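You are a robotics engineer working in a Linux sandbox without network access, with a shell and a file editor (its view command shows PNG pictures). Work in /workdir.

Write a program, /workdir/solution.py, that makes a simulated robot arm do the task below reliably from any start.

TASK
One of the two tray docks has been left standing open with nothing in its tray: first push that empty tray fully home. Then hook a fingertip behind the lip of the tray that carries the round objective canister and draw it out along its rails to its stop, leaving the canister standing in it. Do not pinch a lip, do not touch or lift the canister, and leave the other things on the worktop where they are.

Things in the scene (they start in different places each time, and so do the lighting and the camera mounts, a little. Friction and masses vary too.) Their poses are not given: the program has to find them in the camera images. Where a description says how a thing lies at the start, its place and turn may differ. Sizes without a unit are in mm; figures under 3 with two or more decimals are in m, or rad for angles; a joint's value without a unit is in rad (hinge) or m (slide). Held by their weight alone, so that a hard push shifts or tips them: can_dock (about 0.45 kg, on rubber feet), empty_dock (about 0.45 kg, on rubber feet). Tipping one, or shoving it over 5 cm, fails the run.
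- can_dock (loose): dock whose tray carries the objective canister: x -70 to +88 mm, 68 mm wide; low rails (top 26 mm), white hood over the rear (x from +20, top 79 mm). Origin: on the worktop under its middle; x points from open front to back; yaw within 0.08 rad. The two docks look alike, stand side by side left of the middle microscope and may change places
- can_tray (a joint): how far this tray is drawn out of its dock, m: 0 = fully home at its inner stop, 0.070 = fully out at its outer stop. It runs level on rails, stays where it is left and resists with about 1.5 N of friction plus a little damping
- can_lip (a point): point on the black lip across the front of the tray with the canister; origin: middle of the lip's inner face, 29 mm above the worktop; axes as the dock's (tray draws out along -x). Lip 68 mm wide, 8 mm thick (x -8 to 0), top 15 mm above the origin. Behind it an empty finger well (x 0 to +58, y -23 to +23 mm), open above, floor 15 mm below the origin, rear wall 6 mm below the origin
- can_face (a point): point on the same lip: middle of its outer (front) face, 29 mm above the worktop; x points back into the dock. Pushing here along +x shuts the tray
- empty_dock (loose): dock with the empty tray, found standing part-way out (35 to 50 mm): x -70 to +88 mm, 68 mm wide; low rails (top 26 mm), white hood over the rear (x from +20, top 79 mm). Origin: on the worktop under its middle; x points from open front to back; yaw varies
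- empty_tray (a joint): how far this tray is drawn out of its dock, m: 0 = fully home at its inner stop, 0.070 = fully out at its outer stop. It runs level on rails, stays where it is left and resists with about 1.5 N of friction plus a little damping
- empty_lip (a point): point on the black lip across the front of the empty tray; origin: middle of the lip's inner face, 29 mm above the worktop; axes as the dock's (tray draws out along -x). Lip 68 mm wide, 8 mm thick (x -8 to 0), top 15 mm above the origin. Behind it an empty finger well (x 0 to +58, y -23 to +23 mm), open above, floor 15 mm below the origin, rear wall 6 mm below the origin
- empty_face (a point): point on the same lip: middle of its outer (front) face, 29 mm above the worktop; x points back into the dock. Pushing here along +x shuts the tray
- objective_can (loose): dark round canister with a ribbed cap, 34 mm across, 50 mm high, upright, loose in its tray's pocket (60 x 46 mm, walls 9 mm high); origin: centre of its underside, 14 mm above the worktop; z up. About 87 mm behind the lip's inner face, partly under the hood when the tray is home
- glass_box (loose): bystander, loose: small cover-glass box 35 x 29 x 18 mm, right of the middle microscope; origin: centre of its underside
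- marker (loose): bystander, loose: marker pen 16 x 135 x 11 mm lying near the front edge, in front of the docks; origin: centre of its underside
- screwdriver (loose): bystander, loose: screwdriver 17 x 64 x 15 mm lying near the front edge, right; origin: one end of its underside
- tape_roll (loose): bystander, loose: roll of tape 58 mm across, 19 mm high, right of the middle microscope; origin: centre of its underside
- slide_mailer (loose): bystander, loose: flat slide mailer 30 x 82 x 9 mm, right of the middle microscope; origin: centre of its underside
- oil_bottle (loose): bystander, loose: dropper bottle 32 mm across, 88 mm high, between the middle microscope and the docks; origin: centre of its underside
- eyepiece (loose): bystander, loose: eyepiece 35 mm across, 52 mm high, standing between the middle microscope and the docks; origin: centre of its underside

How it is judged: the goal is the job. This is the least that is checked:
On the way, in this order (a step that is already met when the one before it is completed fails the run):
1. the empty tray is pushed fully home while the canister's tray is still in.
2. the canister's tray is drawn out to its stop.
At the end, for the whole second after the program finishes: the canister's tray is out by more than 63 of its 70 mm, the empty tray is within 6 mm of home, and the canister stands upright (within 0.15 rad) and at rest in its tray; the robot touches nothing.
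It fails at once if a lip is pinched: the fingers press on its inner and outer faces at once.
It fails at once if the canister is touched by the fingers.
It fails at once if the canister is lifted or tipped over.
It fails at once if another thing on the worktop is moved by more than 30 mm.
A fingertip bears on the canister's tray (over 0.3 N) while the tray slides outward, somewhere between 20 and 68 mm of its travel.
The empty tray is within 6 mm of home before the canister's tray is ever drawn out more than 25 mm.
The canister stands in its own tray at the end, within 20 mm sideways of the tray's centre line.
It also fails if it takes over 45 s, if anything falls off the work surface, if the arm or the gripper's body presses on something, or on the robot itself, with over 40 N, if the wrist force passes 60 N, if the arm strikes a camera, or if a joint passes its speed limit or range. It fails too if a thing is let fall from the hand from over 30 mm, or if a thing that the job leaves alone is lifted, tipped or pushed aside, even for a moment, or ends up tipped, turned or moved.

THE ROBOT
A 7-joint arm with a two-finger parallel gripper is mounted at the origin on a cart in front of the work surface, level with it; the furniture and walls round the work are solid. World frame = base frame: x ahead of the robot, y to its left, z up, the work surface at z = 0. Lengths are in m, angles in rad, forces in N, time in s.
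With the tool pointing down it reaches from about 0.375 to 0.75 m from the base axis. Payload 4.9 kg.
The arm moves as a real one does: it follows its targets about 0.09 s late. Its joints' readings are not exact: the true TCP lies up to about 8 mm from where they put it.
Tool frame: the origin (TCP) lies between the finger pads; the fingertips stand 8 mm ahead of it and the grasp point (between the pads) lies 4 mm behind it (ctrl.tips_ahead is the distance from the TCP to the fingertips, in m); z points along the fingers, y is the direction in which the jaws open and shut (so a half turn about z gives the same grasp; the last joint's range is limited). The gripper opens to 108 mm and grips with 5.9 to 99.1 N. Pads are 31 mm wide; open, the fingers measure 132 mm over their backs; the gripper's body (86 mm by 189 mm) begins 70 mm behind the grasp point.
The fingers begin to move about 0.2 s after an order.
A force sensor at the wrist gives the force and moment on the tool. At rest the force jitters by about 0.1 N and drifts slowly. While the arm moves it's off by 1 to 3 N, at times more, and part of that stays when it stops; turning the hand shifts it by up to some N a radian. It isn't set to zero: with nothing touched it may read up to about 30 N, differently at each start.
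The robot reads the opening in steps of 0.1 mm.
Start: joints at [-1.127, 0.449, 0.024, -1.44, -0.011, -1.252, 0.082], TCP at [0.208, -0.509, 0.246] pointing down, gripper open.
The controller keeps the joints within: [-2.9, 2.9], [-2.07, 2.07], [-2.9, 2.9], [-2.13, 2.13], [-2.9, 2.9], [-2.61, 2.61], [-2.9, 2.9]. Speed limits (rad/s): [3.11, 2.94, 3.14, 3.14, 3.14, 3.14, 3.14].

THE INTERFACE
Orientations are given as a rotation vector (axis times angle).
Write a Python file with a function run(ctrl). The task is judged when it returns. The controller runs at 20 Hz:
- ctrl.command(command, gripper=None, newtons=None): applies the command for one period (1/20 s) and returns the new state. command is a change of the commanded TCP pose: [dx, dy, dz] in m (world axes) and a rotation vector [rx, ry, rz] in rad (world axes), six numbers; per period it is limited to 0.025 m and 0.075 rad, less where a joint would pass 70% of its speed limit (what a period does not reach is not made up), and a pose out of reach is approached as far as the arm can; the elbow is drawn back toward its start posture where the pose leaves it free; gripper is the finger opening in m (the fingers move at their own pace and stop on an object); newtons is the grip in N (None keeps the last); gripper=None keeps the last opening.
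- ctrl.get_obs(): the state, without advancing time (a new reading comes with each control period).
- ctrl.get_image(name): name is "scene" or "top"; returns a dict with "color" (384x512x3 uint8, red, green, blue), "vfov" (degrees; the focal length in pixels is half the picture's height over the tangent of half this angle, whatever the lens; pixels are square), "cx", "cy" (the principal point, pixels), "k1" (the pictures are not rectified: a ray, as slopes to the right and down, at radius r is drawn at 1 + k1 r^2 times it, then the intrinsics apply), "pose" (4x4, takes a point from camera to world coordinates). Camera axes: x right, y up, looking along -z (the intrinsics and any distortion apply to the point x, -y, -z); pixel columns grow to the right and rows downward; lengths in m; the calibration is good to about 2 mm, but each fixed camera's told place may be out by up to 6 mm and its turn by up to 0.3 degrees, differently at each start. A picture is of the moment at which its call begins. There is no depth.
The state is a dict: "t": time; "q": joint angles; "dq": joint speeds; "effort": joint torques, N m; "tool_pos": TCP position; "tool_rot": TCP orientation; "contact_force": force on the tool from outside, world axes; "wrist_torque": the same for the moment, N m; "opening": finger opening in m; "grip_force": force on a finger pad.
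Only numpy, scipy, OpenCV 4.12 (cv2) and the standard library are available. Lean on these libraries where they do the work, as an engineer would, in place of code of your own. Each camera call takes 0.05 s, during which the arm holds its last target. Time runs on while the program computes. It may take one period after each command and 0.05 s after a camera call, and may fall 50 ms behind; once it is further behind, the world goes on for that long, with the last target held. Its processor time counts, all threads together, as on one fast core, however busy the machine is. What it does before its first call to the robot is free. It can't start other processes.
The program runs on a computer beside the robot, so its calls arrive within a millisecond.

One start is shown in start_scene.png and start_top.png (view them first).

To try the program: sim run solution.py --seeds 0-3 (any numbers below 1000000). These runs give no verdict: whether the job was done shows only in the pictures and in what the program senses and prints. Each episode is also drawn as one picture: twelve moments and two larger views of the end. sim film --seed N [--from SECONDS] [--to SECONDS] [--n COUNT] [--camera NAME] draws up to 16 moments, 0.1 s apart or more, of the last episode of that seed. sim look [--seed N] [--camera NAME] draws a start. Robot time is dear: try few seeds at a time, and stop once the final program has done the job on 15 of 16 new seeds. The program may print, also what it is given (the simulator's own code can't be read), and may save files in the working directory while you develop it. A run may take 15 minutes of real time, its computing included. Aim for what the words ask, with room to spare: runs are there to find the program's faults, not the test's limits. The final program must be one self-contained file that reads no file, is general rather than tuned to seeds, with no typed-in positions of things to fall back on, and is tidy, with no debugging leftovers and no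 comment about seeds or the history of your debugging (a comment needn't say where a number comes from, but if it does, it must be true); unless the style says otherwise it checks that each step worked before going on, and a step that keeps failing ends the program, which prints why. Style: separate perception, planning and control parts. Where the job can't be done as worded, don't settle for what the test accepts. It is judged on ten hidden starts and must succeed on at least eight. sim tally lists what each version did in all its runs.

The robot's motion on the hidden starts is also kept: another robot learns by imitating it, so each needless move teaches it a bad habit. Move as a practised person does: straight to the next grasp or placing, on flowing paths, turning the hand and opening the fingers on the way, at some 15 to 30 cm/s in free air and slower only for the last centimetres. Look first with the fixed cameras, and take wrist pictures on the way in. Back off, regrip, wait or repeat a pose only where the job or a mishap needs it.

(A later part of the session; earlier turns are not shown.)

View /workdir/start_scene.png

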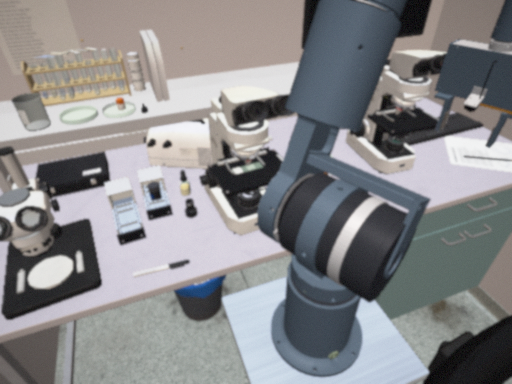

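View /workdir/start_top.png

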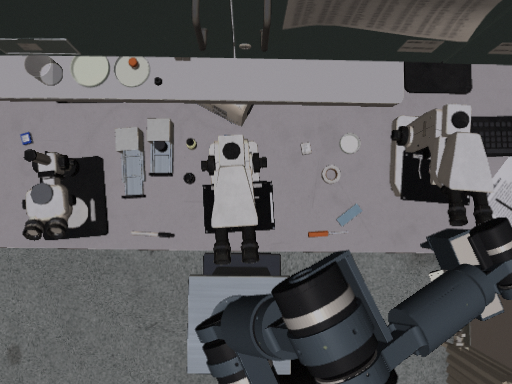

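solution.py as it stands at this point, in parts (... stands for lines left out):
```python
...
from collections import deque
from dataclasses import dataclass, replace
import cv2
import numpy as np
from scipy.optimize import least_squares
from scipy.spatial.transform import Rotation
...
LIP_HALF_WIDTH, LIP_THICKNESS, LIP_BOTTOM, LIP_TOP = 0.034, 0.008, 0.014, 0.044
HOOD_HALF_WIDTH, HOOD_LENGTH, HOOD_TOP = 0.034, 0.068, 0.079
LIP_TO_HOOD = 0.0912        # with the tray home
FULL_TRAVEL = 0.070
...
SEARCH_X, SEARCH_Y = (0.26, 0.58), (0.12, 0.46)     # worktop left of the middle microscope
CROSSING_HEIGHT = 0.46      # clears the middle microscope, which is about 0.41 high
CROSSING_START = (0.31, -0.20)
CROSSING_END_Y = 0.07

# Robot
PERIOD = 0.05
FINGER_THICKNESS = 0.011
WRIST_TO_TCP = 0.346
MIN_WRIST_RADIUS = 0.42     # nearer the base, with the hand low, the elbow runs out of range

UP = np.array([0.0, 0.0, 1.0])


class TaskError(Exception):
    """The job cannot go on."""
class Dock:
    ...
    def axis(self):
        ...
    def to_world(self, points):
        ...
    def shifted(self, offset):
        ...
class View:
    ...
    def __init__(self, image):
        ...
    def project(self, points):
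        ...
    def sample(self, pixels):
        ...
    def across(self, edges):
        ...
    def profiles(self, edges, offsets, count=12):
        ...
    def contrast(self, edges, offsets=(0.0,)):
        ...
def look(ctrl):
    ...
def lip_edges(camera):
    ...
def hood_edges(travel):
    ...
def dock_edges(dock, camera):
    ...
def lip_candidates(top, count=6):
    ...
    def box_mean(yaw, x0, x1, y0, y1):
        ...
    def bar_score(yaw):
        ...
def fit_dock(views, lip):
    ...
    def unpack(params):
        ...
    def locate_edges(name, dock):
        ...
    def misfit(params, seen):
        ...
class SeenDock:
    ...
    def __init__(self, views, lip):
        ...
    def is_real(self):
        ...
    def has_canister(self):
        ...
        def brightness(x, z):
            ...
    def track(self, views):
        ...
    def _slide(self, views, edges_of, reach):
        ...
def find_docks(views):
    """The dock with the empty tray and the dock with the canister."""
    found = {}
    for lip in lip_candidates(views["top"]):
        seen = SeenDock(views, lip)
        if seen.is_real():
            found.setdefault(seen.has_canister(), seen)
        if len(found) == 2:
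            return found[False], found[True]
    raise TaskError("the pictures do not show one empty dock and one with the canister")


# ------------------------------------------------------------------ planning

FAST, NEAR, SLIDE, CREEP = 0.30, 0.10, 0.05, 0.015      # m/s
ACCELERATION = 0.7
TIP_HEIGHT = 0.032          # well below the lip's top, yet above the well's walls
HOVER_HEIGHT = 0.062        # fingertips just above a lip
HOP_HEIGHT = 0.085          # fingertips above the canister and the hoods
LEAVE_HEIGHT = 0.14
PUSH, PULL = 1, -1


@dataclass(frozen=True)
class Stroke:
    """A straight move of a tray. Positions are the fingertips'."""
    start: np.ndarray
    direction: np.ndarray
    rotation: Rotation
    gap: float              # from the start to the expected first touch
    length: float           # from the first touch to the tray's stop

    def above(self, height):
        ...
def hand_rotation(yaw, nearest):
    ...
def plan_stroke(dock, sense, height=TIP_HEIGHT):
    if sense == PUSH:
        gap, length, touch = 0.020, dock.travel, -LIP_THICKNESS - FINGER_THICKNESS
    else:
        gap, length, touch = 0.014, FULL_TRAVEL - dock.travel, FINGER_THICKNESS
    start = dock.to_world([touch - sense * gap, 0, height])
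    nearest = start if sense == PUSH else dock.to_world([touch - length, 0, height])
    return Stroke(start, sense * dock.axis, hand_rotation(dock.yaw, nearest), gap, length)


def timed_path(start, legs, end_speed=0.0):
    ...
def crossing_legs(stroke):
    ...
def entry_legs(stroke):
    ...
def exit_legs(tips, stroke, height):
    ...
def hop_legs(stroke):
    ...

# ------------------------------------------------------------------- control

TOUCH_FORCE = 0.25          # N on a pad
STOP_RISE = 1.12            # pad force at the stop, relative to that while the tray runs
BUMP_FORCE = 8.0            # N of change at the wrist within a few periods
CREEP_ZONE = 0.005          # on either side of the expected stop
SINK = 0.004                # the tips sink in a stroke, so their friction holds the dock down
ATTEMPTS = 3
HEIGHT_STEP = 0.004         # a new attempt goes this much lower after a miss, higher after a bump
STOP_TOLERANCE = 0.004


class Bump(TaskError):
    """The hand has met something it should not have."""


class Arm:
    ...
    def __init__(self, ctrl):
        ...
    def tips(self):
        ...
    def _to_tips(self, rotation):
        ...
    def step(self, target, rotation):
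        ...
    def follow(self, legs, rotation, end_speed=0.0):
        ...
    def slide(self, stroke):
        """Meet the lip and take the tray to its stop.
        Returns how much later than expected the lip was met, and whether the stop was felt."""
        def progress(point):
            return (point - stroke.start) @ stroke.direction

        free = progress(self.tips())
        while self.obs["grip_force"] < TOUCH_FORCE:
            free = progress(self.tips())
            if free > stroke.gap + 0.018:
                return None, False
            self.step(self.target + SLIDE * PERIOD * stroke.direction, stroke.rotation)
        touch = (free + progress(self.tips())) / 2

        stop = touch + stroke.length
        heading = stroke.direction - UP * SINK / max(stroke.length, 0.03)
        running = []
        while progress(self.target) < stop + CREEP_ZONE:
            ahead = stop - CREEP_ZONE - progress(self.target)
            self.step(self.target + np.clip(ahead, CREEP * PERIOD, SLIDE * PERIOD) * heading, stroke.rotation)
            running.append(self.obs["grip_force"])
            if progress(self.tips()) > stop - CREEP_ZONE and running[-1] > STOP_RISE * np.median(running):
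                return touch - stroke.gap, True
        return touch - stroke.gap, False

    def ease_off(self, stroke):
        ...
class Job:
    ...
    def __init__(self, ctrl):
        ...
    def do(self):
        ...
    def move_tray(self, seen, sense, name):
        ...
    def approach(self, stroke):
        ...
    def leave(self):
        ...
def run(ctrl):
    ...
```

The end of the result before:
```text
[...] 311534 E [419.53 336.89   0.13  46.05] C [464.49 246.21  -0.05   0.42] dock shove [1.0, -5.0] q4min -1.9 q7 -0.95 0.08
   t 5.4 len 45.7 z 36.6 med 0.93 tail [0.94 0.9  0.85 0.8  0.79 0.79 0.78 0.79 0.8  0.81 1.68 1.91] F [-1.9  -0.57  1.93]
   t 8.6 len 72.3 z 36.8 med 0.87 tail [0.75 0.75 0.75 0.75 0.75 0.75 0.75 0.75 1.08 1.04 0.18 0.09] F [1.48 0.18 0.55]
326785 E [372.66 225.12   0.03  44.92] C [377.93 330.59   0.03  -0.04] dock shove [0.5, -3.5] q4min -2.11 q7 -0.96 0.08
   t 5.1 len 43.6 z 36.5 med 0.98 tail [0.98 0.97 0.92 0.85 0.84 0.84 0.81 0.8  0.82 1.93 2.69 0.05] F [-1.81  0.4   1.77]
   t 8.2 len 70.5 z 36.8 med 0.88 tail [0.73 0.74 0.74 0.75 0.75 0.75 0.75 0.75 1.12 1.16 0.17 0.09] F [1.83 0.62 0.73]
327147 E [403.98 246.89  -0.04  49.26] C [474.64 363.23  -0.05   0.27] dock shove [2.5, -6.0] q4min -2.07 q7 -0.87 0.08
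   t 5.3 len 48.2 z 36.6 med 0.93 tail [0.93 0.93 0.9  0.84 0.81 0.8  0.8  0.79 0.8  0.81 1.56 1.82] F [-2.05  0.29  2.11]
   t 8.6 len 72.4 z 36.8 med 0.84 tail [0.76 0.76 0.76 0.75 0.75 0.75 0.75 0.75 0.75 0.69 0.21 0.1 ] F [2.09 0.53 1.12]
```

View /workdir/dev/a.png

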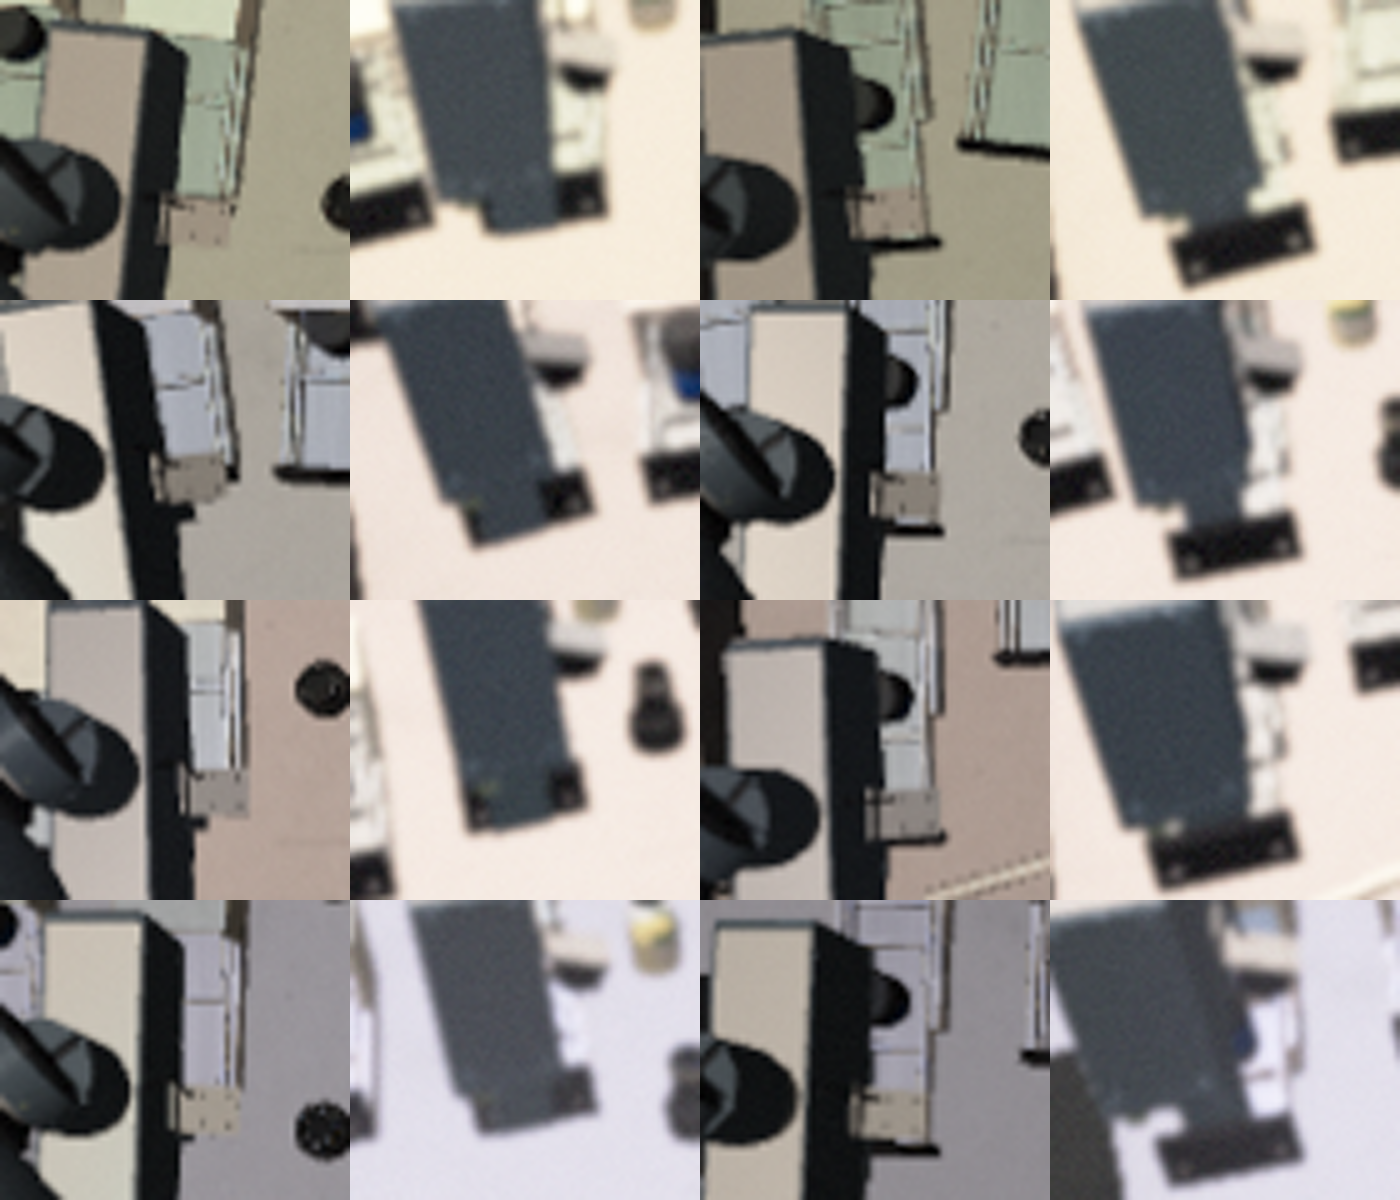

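```bash
cd /workdir; python3 dev/an.py -v 327147 325262; cat > dev/br.py <<'E'
import sys,pickle,numpy as np,cv2
sys.path.insert(0,'.')
from solution import *
L,I=pickle.load(open('dev/r326785.pkl','rb'))
ts=[]
for n,o,im in I[2:4]:
    v=View(im); cc=v.project(o['tool_pos']+[0,-.04,.08]).astype(int); print(n,cc-50,o['tool_pos'],o['tool_rot'])
    ts.append(cv2.resize(im['color'][cc[1]-50:cc[1]+50,cc[0]-50:cc[0]+50,::-1],None,fx=8,fy=8,interpolation=cv2.INTER_CUBIC))
cv2.imwrite('dev/a.png',np.hstack(ts))
E
python3 dev/br.py
```

View /workdir/dev/a.png

View /workdir/pics/film_11_3.png

```text
327147 E [403.98 246.89  -0.04  49.26] C [474.64 363.23  -0.05   0.27] dock shove [2.5, -6.0] q4min -2.07 q7 -0.87 0.08
   t 5.3 len 48.2 z 36.6 med 0.93 tail [0.93 0.93 0.9  0.84 0.81 0.8  0.8  0.79 0.8  0.81 1.56 1.82] F [-2.05  0.29  2.11]
[0.88 0.94 0.94 0.94 0.93 0.93 0.93 0.93 0.93 0.93 0.93 0.93 0.93 0.93 0.93 0.93 0.9  0.84 0.81 0.8  0.8  0.79 0.8  0.81 1.56 1.82]
[[-2.06 -2.09 -2.49 -2.43 -1.86 -2.03 -1.85 -1.91 -1.94 -1.73 -2.15 -2.16 -2.44 -2.31 -2.02 -1.89 -1.88 -1.46 -1.54 -1.65 -2.08 -2.13 -1.72 -2.12 -3.33 -3.37]
 [ 0.72  0.15  0.31  0.46  0.02  0.21  0.63  0.4   0.23 -0.06  0.01 -0.26 -0.14 -0.08 -0.22 -0.17  0.05  0.3   0.85  1.22  1.22  1.    0.59  0.38  0.45  0.28]
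 [ 2.18  2.22  2.14  1.98  1.93  1.72  2.45  2.22  2.4   2.52  2.45  2.25  2.15  1.94  2.09  1.89  2.21  1.62  1.69  1.36  1.18  0.59  0.59  0.9   2.62  3.84]]
   t 8.6 len 72.4 z 36.8 med 0.84 tail [0.76 0.76 0.76 0.75 0.75 0.75 0.75 0.75 0.75 0.69 0.21 0.1 ] F [2.09 0.53 1.12]
[0.55 0.82 0.79 0.84 0.91 0.93 0.94 0.94 0.93 0.93 0.93 0.93 0.93 0.93 0.93 0.9  0.9  0.9  0.89 0.89 0.88 0.88 0.87 0.87 0.85 0.8  0.75 0.73 0.74 0.75 0.76 0.76 0.76 0.75 0.75 0.75 0.75 0.75 0.75 0.69 0.21 0.1 ]
[[ 1.39  2.39  2.17  2.29  2.11  2.33  2.56  2.57  2.34  2.27  2.41  1.82  2.57  2.63  2.44  2.15  1.94  2.42  2.21  2.32  2.48  2.21  2.07  2.24  2.26  1.17  1.57  1.76  1.65  1.71  1.88  1.85  1.95  1.86  1.59  1.9
   1.61  1.75  1.71  1.37  0.65 -0.08]
 [ 0.17  0.12  0.19  0.42  0.47  0.39  0.65  0.72  0.69  0.66  0.55  1.21  0.63  0.76  1.05  0.94  1.13  0.8   0.62  0.53  0.76  0.5   0.36  0.36  0.37  0.24  0.13 -0.26  0.08  0.54  0.54  0.66  0.95  0.44  0.38  0.54
   0.55  0.42  0.37  0.56  0.14  0.31]
 [-0.7  -0.99 -0.93  0.01  1.59  2.54  2.39  2.12  2.32  2.77  2.8   2.55  2.27  1.92  2.4   2.32  1.9   2.18  2.1   2.01  1.62  1.64  1.34  1.35  0.83  1.21  0.93  1.03  0.67  0.64  0.76  0.85  0.65  0.65  0.61  0.58
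   0.64  0.54  0.51  0.23  0.67  0.41]]
325262 E [370.95 252.16  -0.12  40.86] C [429.56 337.51   0.07   0.2 ] dock shove [1.0, -6.0] q4min -2.11 q7 -0.88 0.08
   t 5.3 len 39.5 z 36.8 med 0.93 tail [0.93 0.93 0.93 0.89 0.81 0.83 0.81 0.8  0.8  0.81 1.51 1.56] F [-1.45  0.44  1.7 ]
[0.93 0.93 0.94 0.93 0.93 0.93 0.93 0.93 0.93 0.93 0.93 0.93 0.93 0.89 0.81 0.83 0.81 0.8  0.8  0.81 1.51 1.56]
[[-1.79 -1.89 -1.46 -1.4  -1.08 -1.44 -1.28 -1.69 -1.71 -1.58 -1.39 -1.74 -1.77 -1.75 -0.76 -1.13 -1.13 -1.21 -1.36 -1.31 -3.05 -2.61]
 [ 0.77  0.35  0.27  0.38  0.42  0.65  0.46  0.26  0.62  0.36  0.29  0.38  0.38 -0.08  0.21  1.22  1.59  1.52  1.34  1.04  0.79  0.72]
 [ 1.7   1.51  1.82  1.81  2.15  1.7   1.61  1.6   1.77  1.62  1.85  1.44  1.7   1.74  1.74  1.48  1.23  0.65  0.65  0.86  2.42  2.88]]
   t 8.5 len 72.6 z 36.8 med 0.87 tail [0.75 0.75 0.75 0.75 0.75 0.75 0.75 0.75 1.2  0.95 0.18 0.09] F [1.76 0.1  0.63]
[0.78 0.76 0.9  0.93 0.94 0.94 0.93 0.93 0.93 0.93 0.93 0.93 0.93 0.93 0.91 0.91 0.9  0.89 0.89 0.88 0.88 0.87 0.87 0.87 0.84 0.78 0.73 0.73 0.74 0.75 0.75 0.75 0.75 0.75 0.75 0.75 0.75 0.75 1.2  0.95 0.18 0.09]
[[ 2.06  1.59  1.73  1.74  1.89  2.03  2.18  2.03  1.69  1.55  1.86  2.08  1.86  1.87  2.06  2.1   1.98  1.63  1.6   1.67  1.76  1.82  1.76  1.7   2.08  1.45  1.09  1.39  1.61  1.5   1.46  1.85  1.85  1.83  1.77  1.75
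   2.03  1.89  2.38  1.71  0.54 -0.1 ]
 [-0.07  0.07  0.22 -0.13 -0.19 -0.19  0.15 -0.27 -0.18  0.2   0.11  0.01  0.04  0.3   0.19  0.43  0.81  0.17  0.34  0.45  0.46  0.52  0.51  0.09  0.34  0.13 -0.31 -0.31 -0.27  0.07  0.19  0.12  0.3   0.04  0.48  0.18
  -0.01  0.04 -0.03 -0.07 -0.18 -0.33]
 [-1.39 -1.39  0.45  1.94  1.63  1.6   1.7   2.    1.61  1.54  1.68  1.55  1.57  2.12  2.15  1.78  1.44  1.34  0.87  1.32  0.55  0.89  0.9   0.43  0.6   0.66  0.71  0.56  0.27  0.08 -0.05  0.25  0.13  0.36  0.36  0.3
   0.14  0.1  -0.45 -0.03  0.38  0.19]]
top [132 146] [0.39966866 0.22553514 0.03660827] [-2.18461062 -2.24021762  0.08121922]
scene [138 142] [0.39960687 0.22550051 0.03659558] [-2.18456708 -2.2403722   0.0810654 ]
```

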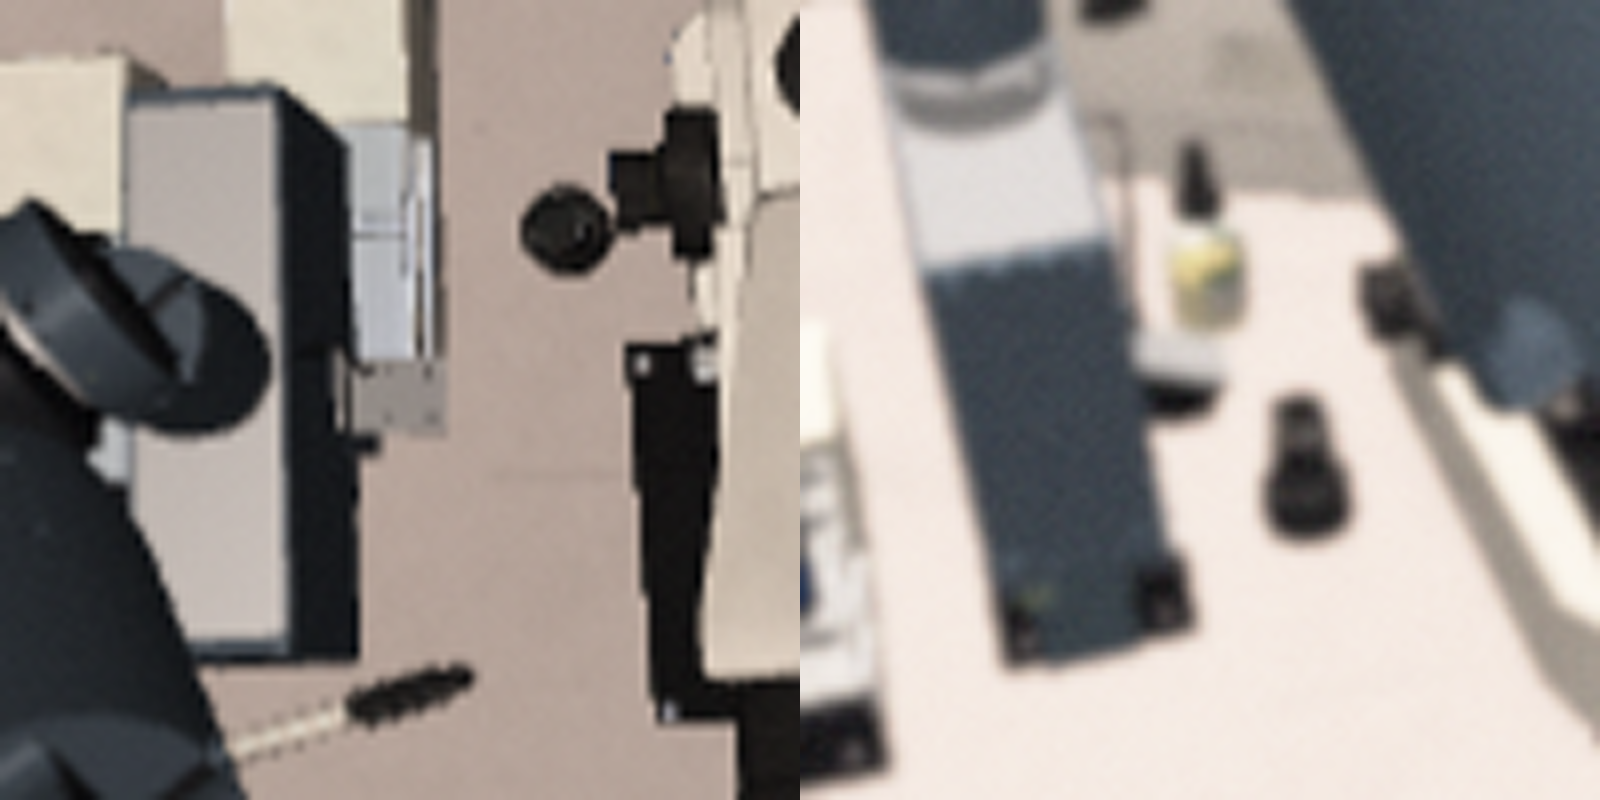

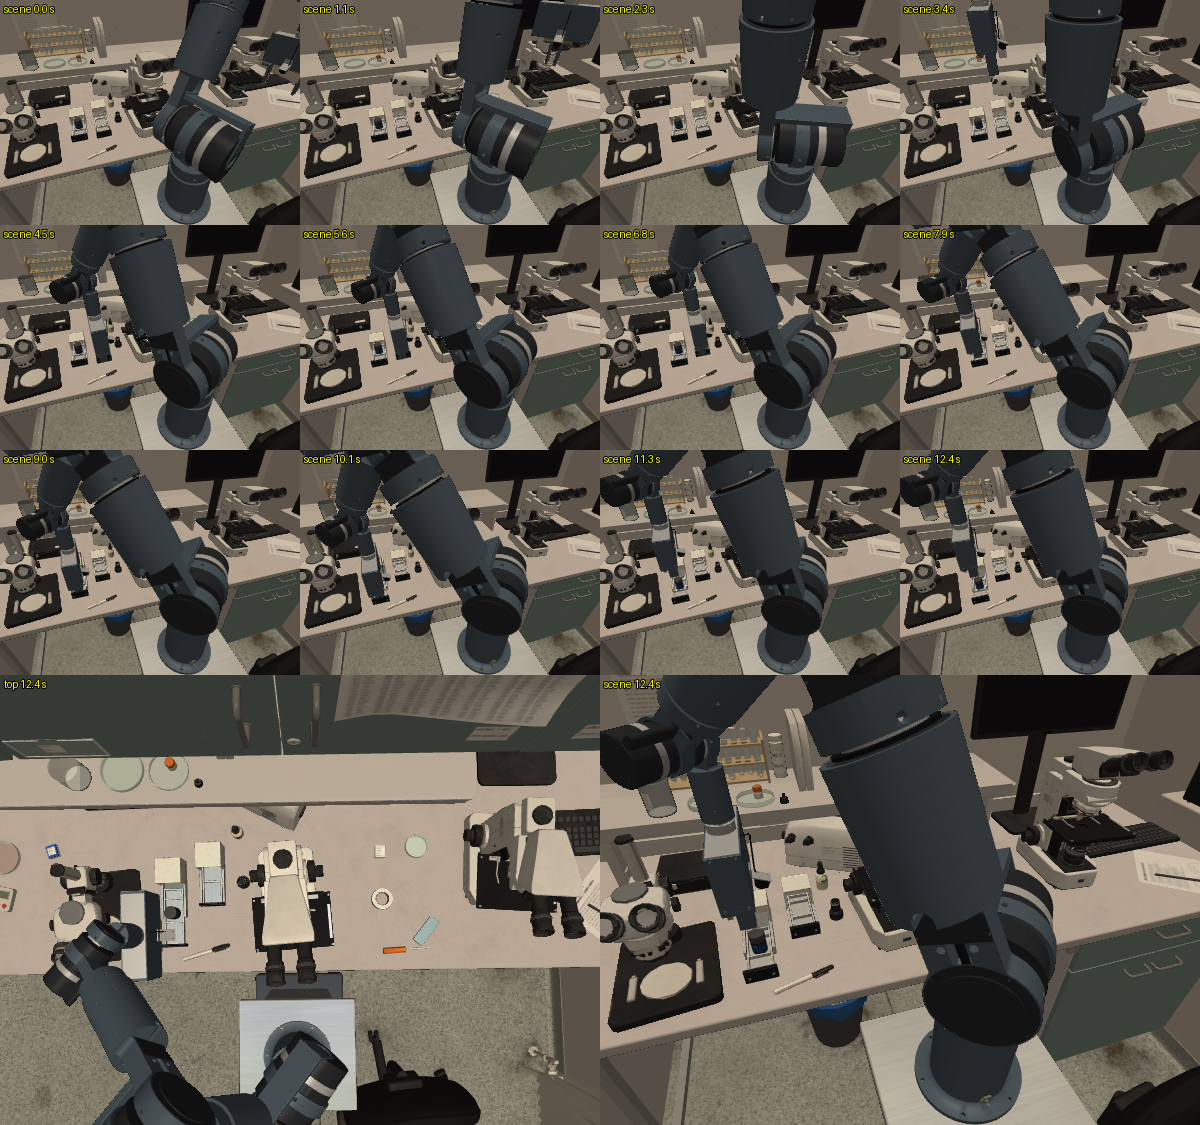

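```bash
cd /workdir; python3 - <<'E'
import pickle,numpy as np
np.set_printoptions(linewidth=200,suppress=True,precision=3)
for k in (325262,326785):
    L,I=pickle.load(open(f'dev/r{k}.pkl','rb'))
    C=I[0][1]['tool_pos']+np.cumsum([c[:3] for c,o in L],0)
    print(k,'end err',(L[-1][1]['tool_pos']-C[-1])*1e3)
    for i in range(80,125,4): print(L[i][1]['q'],(L[i][1]['tool_pos']-C[i])*1e3)
s=open('solution.py').read()
s=s.replace('''    length: float           # from the first touch to the tray's stop
''','''    length: float           # from the first touch to the tray's stop
    slope: float            # the tips sink as they go, so that their friction holds the dock down
''')
s=s.replace('''    if sense == PUSH:
        gap, length, touch = 0.020, dock.travel, -LIP_THICKNESS - FINGER_THICKNESS
    else:
        gap, length, touch = 0.014, FULL_TRAVEL - dock.travel, FINGER_THICKNESS
''','''    if sense == PUSH:
        gap, length, slope = 0.020, dock.travel, 0.08
        touch = -LIP_THICKNESS - FINGER_THICKNESS
    else:       # nearly level: bearing down on a drawn-out tray would rock the dock
        gap, length, slope = 0.014, FULL_TRAVEL - dock.travel, 0.012
        touch = FINGER_THICKNESS
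''').replace("nearest), gap, length)","nearest), gap, length, slope)")
s=s.replace("SINK = 0.004                # the tips sink in a stroke, so their friction holds the dock down\n","")
s=s.replace("UP * SINK / max(stroke.length, 0.03)","stroke.slope * UP")
s=s.replace("running = []","running = deque(maxlen=5)").replace("np.median(running)","min(running)")
s=s.replace("0.30, 0.10, 0.05, 0.015","0.30, 0.10, 0.04, 0.015").replace("STOP_TOLERANCE = 0.004","STOP_TOLERANCE = 0.0035").replace("RADIUS = 0.42","RADIUS = 0.43").replace("TIP_HEIGHT = 0.032","TIP_HEIGHT = 0.031")
open('solution.py','w').write(s)
E
cat solution.py dev/wrap.txt > dev/t.py; sim run dev/t.py --seeds 4-7 | tee dev/out.txt; python3 dev/an.py -v $(awk '/key/{print $2}' dev/out.txt)
```

View /workdir/dev/a.png

```text
325262 end err [ 0.88  -0.076 -1.978]
[ 0.483  0.3    0.336 -2.086 -0.14  -0.773 -0.551] [-0.291  0.787 24.027]
[ 0.575  0.393  0.227 -2.108 -0.142 -0.656 -0.558] [-0.756 -0.158 11.354]
[ 0.631  0.445  0.158 -2.109 -0.122 -0.594 -0.582] [-0.445  0.891 10.28 ]
[ 0.651  0.485  0.123 -2.103 -0.107 -0.562 -0.605] [-5.875  0.009  0.61 ]
[ 0.642  0.497  0.111 -2.077 -0.097 -0.57  -0.633] [-3.817  0.883  0.869]
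[ 0.633  0.51   0.1   -2.052 -0.088 -0.582 -0.66 ] [-3.909  0.408  0.513]
[ 0.625  0.523  0.09  -2.028 -0.079 -0.594 -0.685] [-4.307  0.333  0.67 ]
[ 0.616  0.537  0.081 -2.004 -0.072 -0.604 -0.708] [-4.255  0.261  0.536]
[ 0.607  0.551  0.073 -1.979 -0.066 -0.614 -0.73 ] [-4.181  0.283  0.548]
[ 0.6    0.563  0.066 -1.96  -0.06  -0.621 -0.748] [-1.007 -0.145  0.076]
[ 0.602  0.567  0.057 -1.951 -0.052 -0.625 -0.76 ] [-1.095 -0.213  0.351]
[ 0.609  0.57   0.048 -1.947 -0.044 -0.625 -0.769] [ 3.303 -0.529 -0.274]
326785 end err [ 0.691  0.093 -2.066]
[ 0.445  0.329  0.304 -2.092 -0.125 -0.789 -0.773] [-0.513  0.642 20.714]
[ 0.522  0.409  0.211 -2.106 -0.121 -0.691 -0.786] [-0.742 -0.037 10.008]
[ 0.57   0.458  0.151 -2.107 -0.103 -0.633 -0.807] [-1.112  0.765  8.892]
[ 0.579  0.491  0.128 -2.093 -0.094 -0.616 -0.827] [-5.181  0.083  0.099]
[ 0.574  0.504  0.115 -2.064 -0.086 -0.629 -0.85 ] [-3.79   0.08   0.788]
[ 0.57   0.518  0.103 -2.036 -0.079 -0.643 -0.871] [-4.358 -0.24   0.727]
[ 0.565  0.534  0.093 -2.008 -0.073 -0.654 -0.891] [-4.302 -0.334  0.549]
[ 0.56   0.549  0.084 -1.981 -0.067 -0.666 -0.909] [-4.255 -0.365  0.503]
[ 0.554  0.565  0.077 -1.953 -0.063 -0.678 -0.927] [-3.944 -0.28   0.488]
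[ 0.553  0.574  0.069 -1.936 -0.057 -0.685 -0.939] [-0.996 -0.38   0.073]
[ 0.556  0.579  0.061 -1.926 -0.05  -0.689 -0.949] [-1.23  -0.411  0.333]
[ 0.565  0.579  0.051 -1.93  -0.042 -0.685 -0.954] [ 5.473 -0.035 -1.472]
seed 4: ran (13.62 s, 0.07 s of it while the program computed)
  peaks (forces smoothed over 0.04 s; joint_speed as a share of its limit): {'wrist_N': 4.6, 'joint_speed': 0.26}
  printed:
    empty tray: seen 2 mm out, stop felt
    canister's tray: seen 69 mm out, stop not felt
    key 327147
seed 5: ran (13.28 s, 0.08 s of it while the program computed)
  peaks (forces smoothed over 0.04 s; joint_speed as a share of its limit): {'wrist_N': 4.35, 'joint_speed': 0.25}
  printed:
    empty tray: seen 0 mm out, stop felt
    canister's tray: seen 70 mm out, stop not felt
    key 300535
seed 6: ran (13.1 s, 0.05 s of it while the program computed)
  peaks (forces smoothed over 0.04 s; joint_speed as a share of its limit): {'wrist_N': 6.24, 'joint_speed': 0.23}
  printed:
    empty tray: seen 1 mm out, stop felt
    canister's tray: seen 70 mm out, stop felt
    key 308424
seed 7: ran (13.79 s, 0.09 s of it while the program computed)
  peaks (forces smoothed over 0.04 s; joint_speed as a share of its limit): {'wrist_N': 7.17, 'joint_speed': 0.24}
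  printed:
    empty tray: seen 0 mm out, stop felt
    canister's tray: the hand met something at [0.429 0.35  0.027]
    canister's tray: seen -1 mm out, stop not felt
    canister's tray: seen 70 mm out, stop felt
    key 325985
seed 4 drawn, picture: /workdir/pics/film_15_4.png
seed 5 drawn, picture: /workdir/pics/film_15_5.png
seed 6 drawn, picture: /workdir/pics/film_15_6.png
seed 7 drawn, picture: /workdir/pics/film_15_7.png
4 run
327147 E [403.98 246.89  -0.04  49.26] C [474.64 363.23  -0.05   0.27] dock shove [2.0, -4.5] q4min -2.07 q7 -0.88 0.08
   t 5.4 len 48.4 z 35.5 med 0.90 tail [0.9  0.9  0.9  0.86 0.82 0.81 0.8  0.8  0.8  0.81 1.76 1.88] F [-1.26 -0.19  1.51]
[0.9  0.9  0.91 0.9  0.9  0.9  0.89 0.9  0.91 0.91 0.91 0.9  0.9  0.9  0.9  0.9  0.9  0.9  0.9  0.9  0.9  0.86 0.82 0.81 0.8  0.8  0.8  0.81 1.76 1.88]
[[-1.73 -1.23 -1.33 -1.11 -1.31 -1.18 -1.19 -1.61 -1.44 -1.48 -1.53 -1.03 -1.29 -1.24 -1.44 -1.22 -0.97 -1.55 -1.6  -1.39 -1.4  -1.15 -0.74 -0.99 -1.03 -1.04 -1.13 -1.18 -2.9  -2.64]
 [ 0.17 -0.27 -0.36 -0.29 -0.4  -0.78 -0.91 -0.98 -0.93 -0.83 -0.76 -0.63 -0.29 -0.05 -0.24  0.09  0.18 -0.18 -0.14 -0.2  -0.17 -0.48  0.08  0.99  1.02  0.71  0.78  0.49  0.17 -0.03]
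 [ 1.13  1.35  1.26  1.56  1.54  1.78  1.89  1.85  1.59  1.54  1.48  1.48  1.62  1.58  1.24  1.3   1.76  1.61  1.57  1.56  1.21  1.25  1.42  0.97  0.92  0.71  0.44  0.64  2.94  3.24]]
   t 9.0 len 73.4 z 38.3 med 0.87 tail [0.77 0.78 0.78 0.78 0.78 0.78 0.78 0.78 0.78 0.78 0.78 0.96] F [1.22 0.04 0.29]
[0.81 0.8  0.77 0.86 0.88 0.88 0.89 0.9  0.9  0.9  0.9  0.9  0.9  0.89 0.89 0.88 0.88 0.89 0.89 0.89 0.88 0.88 0.87 0.87 0.87 0.87 0.87 0.87 0.86 0.86 0.86 0.83 0.78 0.77 0.77 0.78 0.78 0.78 0.78 0.78 0.78 0.78 0.78
 0.78 0.78 0.96]
[[ 1.35  1.3   1.23  1.1   1.72  1.65  1.33  1.41  1.45  1.73  1.63  1.48  1.62  1.62  1.38  1.42  1.44  1.02  1.44  1.29  1.03  1.    1.3   1.23  1.48  1.18  1.26  1.18  1.2   1.15  1.09  1.01  0.67  0.94  0.87  1.1
   1.18  1.04  1.18  1.32  1.17  1.18  1.11  1.21  0.99  0.89]
 [ 0.09 -0.39 -0.63 -0.02 -0.51 -0.48 -0.05  0.15  0.46  0.41  0.27  0.37  0.56  0.7   0.95  0.49  0.17  0.12  0.2  -0.01  0.01  0.06  0.36 -0.    0.57  0.11 -0.04  0.04  0.08 -0.13 -0.03 -0.11 -0.3  -0.46 -0.57 -0.45
  -0.21  0.04  0.05  0.19  0.13  0.17 -0.08 -0.07 -0.04 -0.27]
 [-1.3  -0.96 -0.85  0.04  0.51  0.83  1.55  1.85  1.91  2.27  1.86  2.17  1.84  1.91  1.63  1.9   1.62  2.03  1.85  1.79  1.46  1.17  1.27  1.23  1.1   0.66  0.26  0.25  0.26  0.32 -0.04  0.04  0.11  0.26 -0.08 -0.06
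  -0.15 -0.   -0.11  0.08  0.14  0.15  0.12  0.02  0.12 -0.19]]
300535 E [423.   261.65  -0.12  42.38] C [430.4  348.49  -0.01  -0.25] dock shove [1.0, -4.0] q4min -2.0 q7 -0.81 0.08
   t 5.3 len 42.4 z 36.0 med 0.90 tail [0.9  0.88 0.84 0.82 0.8  0.81 0.8  0.81 0.82 0.82 1.75 1.63] F [-1.78  0.2   1.37]
[0.87 0.9  0.91 0.9  0.9  0.9  0.9  0.9  0.89 0.89 0.9  0.9  0.91 0.9  0.9  0.9  0.9  0.88 0.84 0.82 0.8  0.81 0.8  0.81 0.82 0.82 1.75 1.63]
[[-1.53 -1.82 -1.93 -1.81 -1.71 -1.42 -2.12 -1.85 -1.69 -1.82 -2.13 -2.12 -2.24 -2.   -1.8  -1.6  -1.79 -1.61 -1.76 -1.65 -1.58 -1.58 -1.59 -1.53 -1.53 -1.64 -3.46 -2.72]
 [ 0.84  0.51 -0.   -0.05  0.08  0.2  -0.18 -0.31  0.02 -0.37 -0.55 -0.34 -0.14 -0.08  0.05  0.2   0.36 -0.05  0.43  1.25  1.35  1.33  1.28  0.84  0.78  0.44  0.57  0.4 ]
 [ 1.21  1.21  1.32  1.23  1.18  1.24  1.37  1.47  1.67  1.85  1.9   1.77  1.74  1.87  1.37  1.58  1.52  1.54  1.34  0.94  0.69  0.8   0.52  0.78  1.13  1.44  3.02  2.83]]
   t 8.6 len 74.2 z 38.3 med 0.87 tail [0.78 0.78 0.78 0.78 0.78 0.78 0.78 0.78 0.78 0.78 0.78 0.92] F [ 1.3  -0.35  0.56]
[0.89 0.8  0.76 0.86 0.88 0.89 0.89 0.9  0.91 0.9  0.9  0.9  0.89 0.89 0.89 0.9  0.9  0.89 0.89 0.89 0.88 0.88 0.88 0.88 0.87 0.87 0.87 0.87 0.87 0.86 0.86 0.83 0.79 0.77 0.77 0.78 0.78 0.78 0.78 0.78 0.78 0.78 0.78
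 0.78 0.78 0.78 0.92]
[[ 2.17  1.77  1.77  1.75  1.6   1.37  1.49  1.19  1.32  1.13  1.39  1.41  1.23  1.15  1.65  1.31  1.18  1.05  1.3   1.05  1.47  1.43  1.74  1.72  1.15  1.05  1.31  1.44  1.22  1.26  1.6   1.4   1.13  0.89  1.13  1.2
   1.13  1.25  1.3   1.32  1.26  1.02  1.39  1.5   1.2   1.03  0.83]
 [-0.61 -0.79 -0.73 -0.53 -0.45 -0.37 -0.41 -0.42 -0.19 -0.03  0.56  0.32  0.32  0.42  0.58  0.47  0.33 -0.07 -0.35 -0.17 -0.12 -0.36 -0.1  -0.77 -0.29 -0.14 -0.16 -0.37 -0.53 -0.69 -0.15 -0.2  -0.58 -1.05 -0.8  -0.67
  -0.21 -0.31 -0.13 -0.47 -0.3  -0.27 -0.36 -0.43 -0.39 -0.63 -0.66]
 [-1.33 -1.72 -1.44 -0.25  0.63  1.18  1.66  1.89  1.55  1.92  1.71  1.73  1.47  1.59  1.94  1.51  1.27  1.68  1.31  1.59  1.51  1.55  1.19  1.01  1.16  0.82  0.52  0.56  0.69  0.44  0.31  0.27 -0.08 -0.21  0.1  -0.02
  -0.12 -0.15 -0.14 -0.15 -0.15 -0.31  0.01 -0.11 -0.29 -0.09 -0.4 ]]
308424 E [457.5  347.93   0.02  39.76] C [477.42 252.32  -0.01   0.75] dock shove [0.0, -1.5] q4min -1.87 q7 -0.96 0.08
   t 5.5 len 37.1 z 36.1 med 0.90 tail [0.9  0.9  0.9  0.88 0.83 0.81 0.82 0.81 0.81 2.04 2.73 0.  ] F [-1.92 -0.05  1.97]
[0.92 0.91 0.91 0.91 0.91 0.9  0.9  0.91 0.91 0.91 0.91 0.9  0.9  0.9  0.9  0.9  0.88 0.83 0.81 0.82 0.81 0.81 2.04 2.73 0.  ]
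[[-1.75 -1.76 -1.84 -1.96 -1.75 -2.04 -2.28 -2.31 -2.09 -1.76 -1.76 -1.92 -1.92 -2.24 -1.95 -2.15 -1.71 -1.5  -1.55 -1.93 -1.92 -1.95 -4.4  -5.01  0.15]
 [ 0.18 -0.23 -0.47 -0.4   0.04  0.12  0.02 -0.24 -0.4  -0.05  0.06 -0.05 -0.21 -0.43 -0.31 -0.4  -0.3   0.17  0.68  0.68  0.29  0.29 -0.06 -0.09  0.29]
 [ 1.97  2.33  2.51  2.03  1.99  2.03  2.04  1.88  1.86  1.8   1.96  1.7   2.09  2.13  1.87  2.02  2.2   1.75  1.65  1.58  1.05  0.73  2.8   5.31 -0.12]]
   t 8.7 len 70.2 z 38.3 med 0.87 tail [0.85 0.81 0.77 0.77 0.77 0.78 0.78 0.78 0.78 0.78 1.3  1.09] F [1.51 0.27 0.32]
[0.83 0.86 0.87 0.88 0.89 0.9  0.9  0.9  0.9  0.9  0.9  0.89 0.9  0.9  0.89 0.89 0.89 0.89 0.88 0.88 0.88 0.87 0.87 0.87 0.87 0.87 0.86 0.86 0.86 0.86 0.85 0.81 0.77 0.77 0.77 0.78 0.78 0.78 0.78 0.78 1.3  1.09]
[[ 1.67  1.51  1.63  1.42  1.43  1.3   1.78  1.67  1.63  1.38  1.58  1.46  1.97  1.94  1.94  1.62  1.55  1.51  1.65  1.78  1.59  1.43  1.74  1.33  1.45  1.31  1.44  1.59  1.5   1.8   1.55  1.26  1.19  1.05  1.09  1.34
   1.41  1.51  1.36  1.32  2.4   1.35]
 [-0.25  0.05  0.37  0.31  0.37  1.06  1.15  0.74  1.01  1.11  0.72  0.66  0.82  0.83  0.36  0.55  0.27  0.57  0.38  0.48  0.27 -0.02  0.13  0.31  0.67 -0.02  0.24  0.23  0.31 -0.02 -0.19 -0.05 -0.33 -0.19 -0.36 -0.04
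   0.18  0.18 -0.06 -0.25 -0.63 -0.71]
 [-1.5  -0.86 -0.35  0.7   0.92  1.35  1.76  1.43  1.19  1.36  1.51  1.1   1.38  1.19  1.38  1.28  1.05  1.18  1.07  0.67  0.51  0.51  0.77  0.24  0.35 -0.24 -0.17  0.21  0.3   0.16 -0.18 -0.26 -0.37 -0.54 -0.42 -0.49
  -0.36 -0.45 -0.41 -0.47 -1.06 -0.97]]
325985 E [397.14 350.52   0.    47.56] C [394.21 249.57  -0.04  -0.94] dock shove [-0.5, -1.5] q4min -2.03 q7 -0.9 0.08
   t 5.6 len 46.7 z 35.5 med 0.90 tail [0.9  0.87 0.84 0.82 0.8  0.8  0.8  0.81 0.82 2.56 2.68 0.  ] F [-1.79 -0.24  2.34]
[0.72 0.92 0.92 0.91 0.91 0.9  0.9  0.9  0.9  0.9  0.9  0.91 0.91 0.91 0.91 0.91 0.91 0.91 0.9  0.9  0.87 0.84 0.82 0.8  0.8  0.8  0.81 0.82 2.56 2.68 0.  ]
[[-1.65 -1.67 -2.03 -2.03 -2.11 -1.84 -2.16 -1.89 -1.71 -1.88 -2.22 -1.93 -2.11 -2.36 -1.99 -1.79 -1.68 -1.85 -1.76 -1.68 -0.93 -1.41 -1.74 -1.66 -1.52 -1.55 -1.79 -1.77 -5.13 -4.98  0.17]
 [-0.41 -0.38 -0.55 -0.46 -0.66 -0.22 -0.6  -0.75 -0.5  -0.9  -0.94 -0.79 -0.51 -0.59 -0.26 -0.32 -0.03  0.17  0.04 -0.12 -0.14  0.45  0.62  0.96  0.9   0.83  0.36  0.21  0.37 -0.2  -0.24]
 [ 0.84  2.21  2.78  2.56  2.75  2.51  2.03  2.46  2.34  2.23  2.25  2.34  2.49  2.81  2.68  2.57  2.62  2.75  2.26  2.5   2.89  2.17  1.75  1.52  1.24  0.99  1.62  2.15  5.41  5.88  0.77]]
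   t 7.7 len 6.1 z 47.9 med 0.73 tail [0.84 0.73 0.67 0.76 0.28] F [-0.26  0.07 -1.6 ]
[0.84 0.73 0.67 0.76 0.28]
[[-1.61 -0.6   0.14 -0.26 -0.08]
 [ 0.5   0.07  0.11 -0.21 -0.01]
 [-1.57 -1.97 -1.6  -2.64 -1.25]]
   t 9.4 len 71.0 z 42.3 med 0.87 tail [0.86 0.84 0.8  0.77 0.77 0.78 0.78 0.78 0.78 0.78 1.24 1.12] F [1.77 0.18 0.96]
[0.88 0.83 0.86 0.87 0.88 0.88 0.89 0.88 0.89 0.89 0.88 0.88 0.88 0.89 0.87 0.88 0.88 0.88 0.88 0.87 0.87 0.87 0.87 0.87 0.87 0.86 0.86 0.86 0.86 0.86 0.86 0.84 0.8  0.77 0.77 0.78 0.78 0.78 0.78 0.78 1.24 1.12]
[[ 1.26  1.71  1.96  1.72  1.85  1.84  1.75  1.89  2.    2.2   2.05  2.15  1.85  1.91  1.79  1.65  1.91  1.71  1.57  1.48  1.86  1.91  1.69  1.99  1.61  1.45  1.61  1.67  1.51  1.57  2.01  2.22  1.47  1.51  1.59  1.55
   1.64  1.64  1.94  1.83  2.52  2.05]
 [-1.37 -0.4   0.28  0.54  0.49  0.44  0.4   0.84  0.83  0.83  0.64  1.09  1.16  0.8   1.08  0.57  0.71  0.75  0.27 -0.04  0.15  0.17 -0.04  0.23  0.14  0.25  0.14  0.01  0.12  0.11 -0.15  0.18  0.4  -0.25 -0.36 -0.22
  -0.36 -0.39 -0.22 -0.03 -1.04 -0.58]
 [-1.75 -1.5  -0.84  0.01  0.98  1.29  1.56  1.66  1.66  1.53  1.62  1.36  1.27  1.37  1.23  1.7   1.7   1.72  1.25  1.66  1.25  1.14  1.52  1.19  1.32  0.94  0.67  0.63  0.71  0.25  0.03  0.03 -0.02 -0.23 -0.38  0.03
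   0.11 -0.12  0.07 -0.3  -0.68 -0.57]]
```

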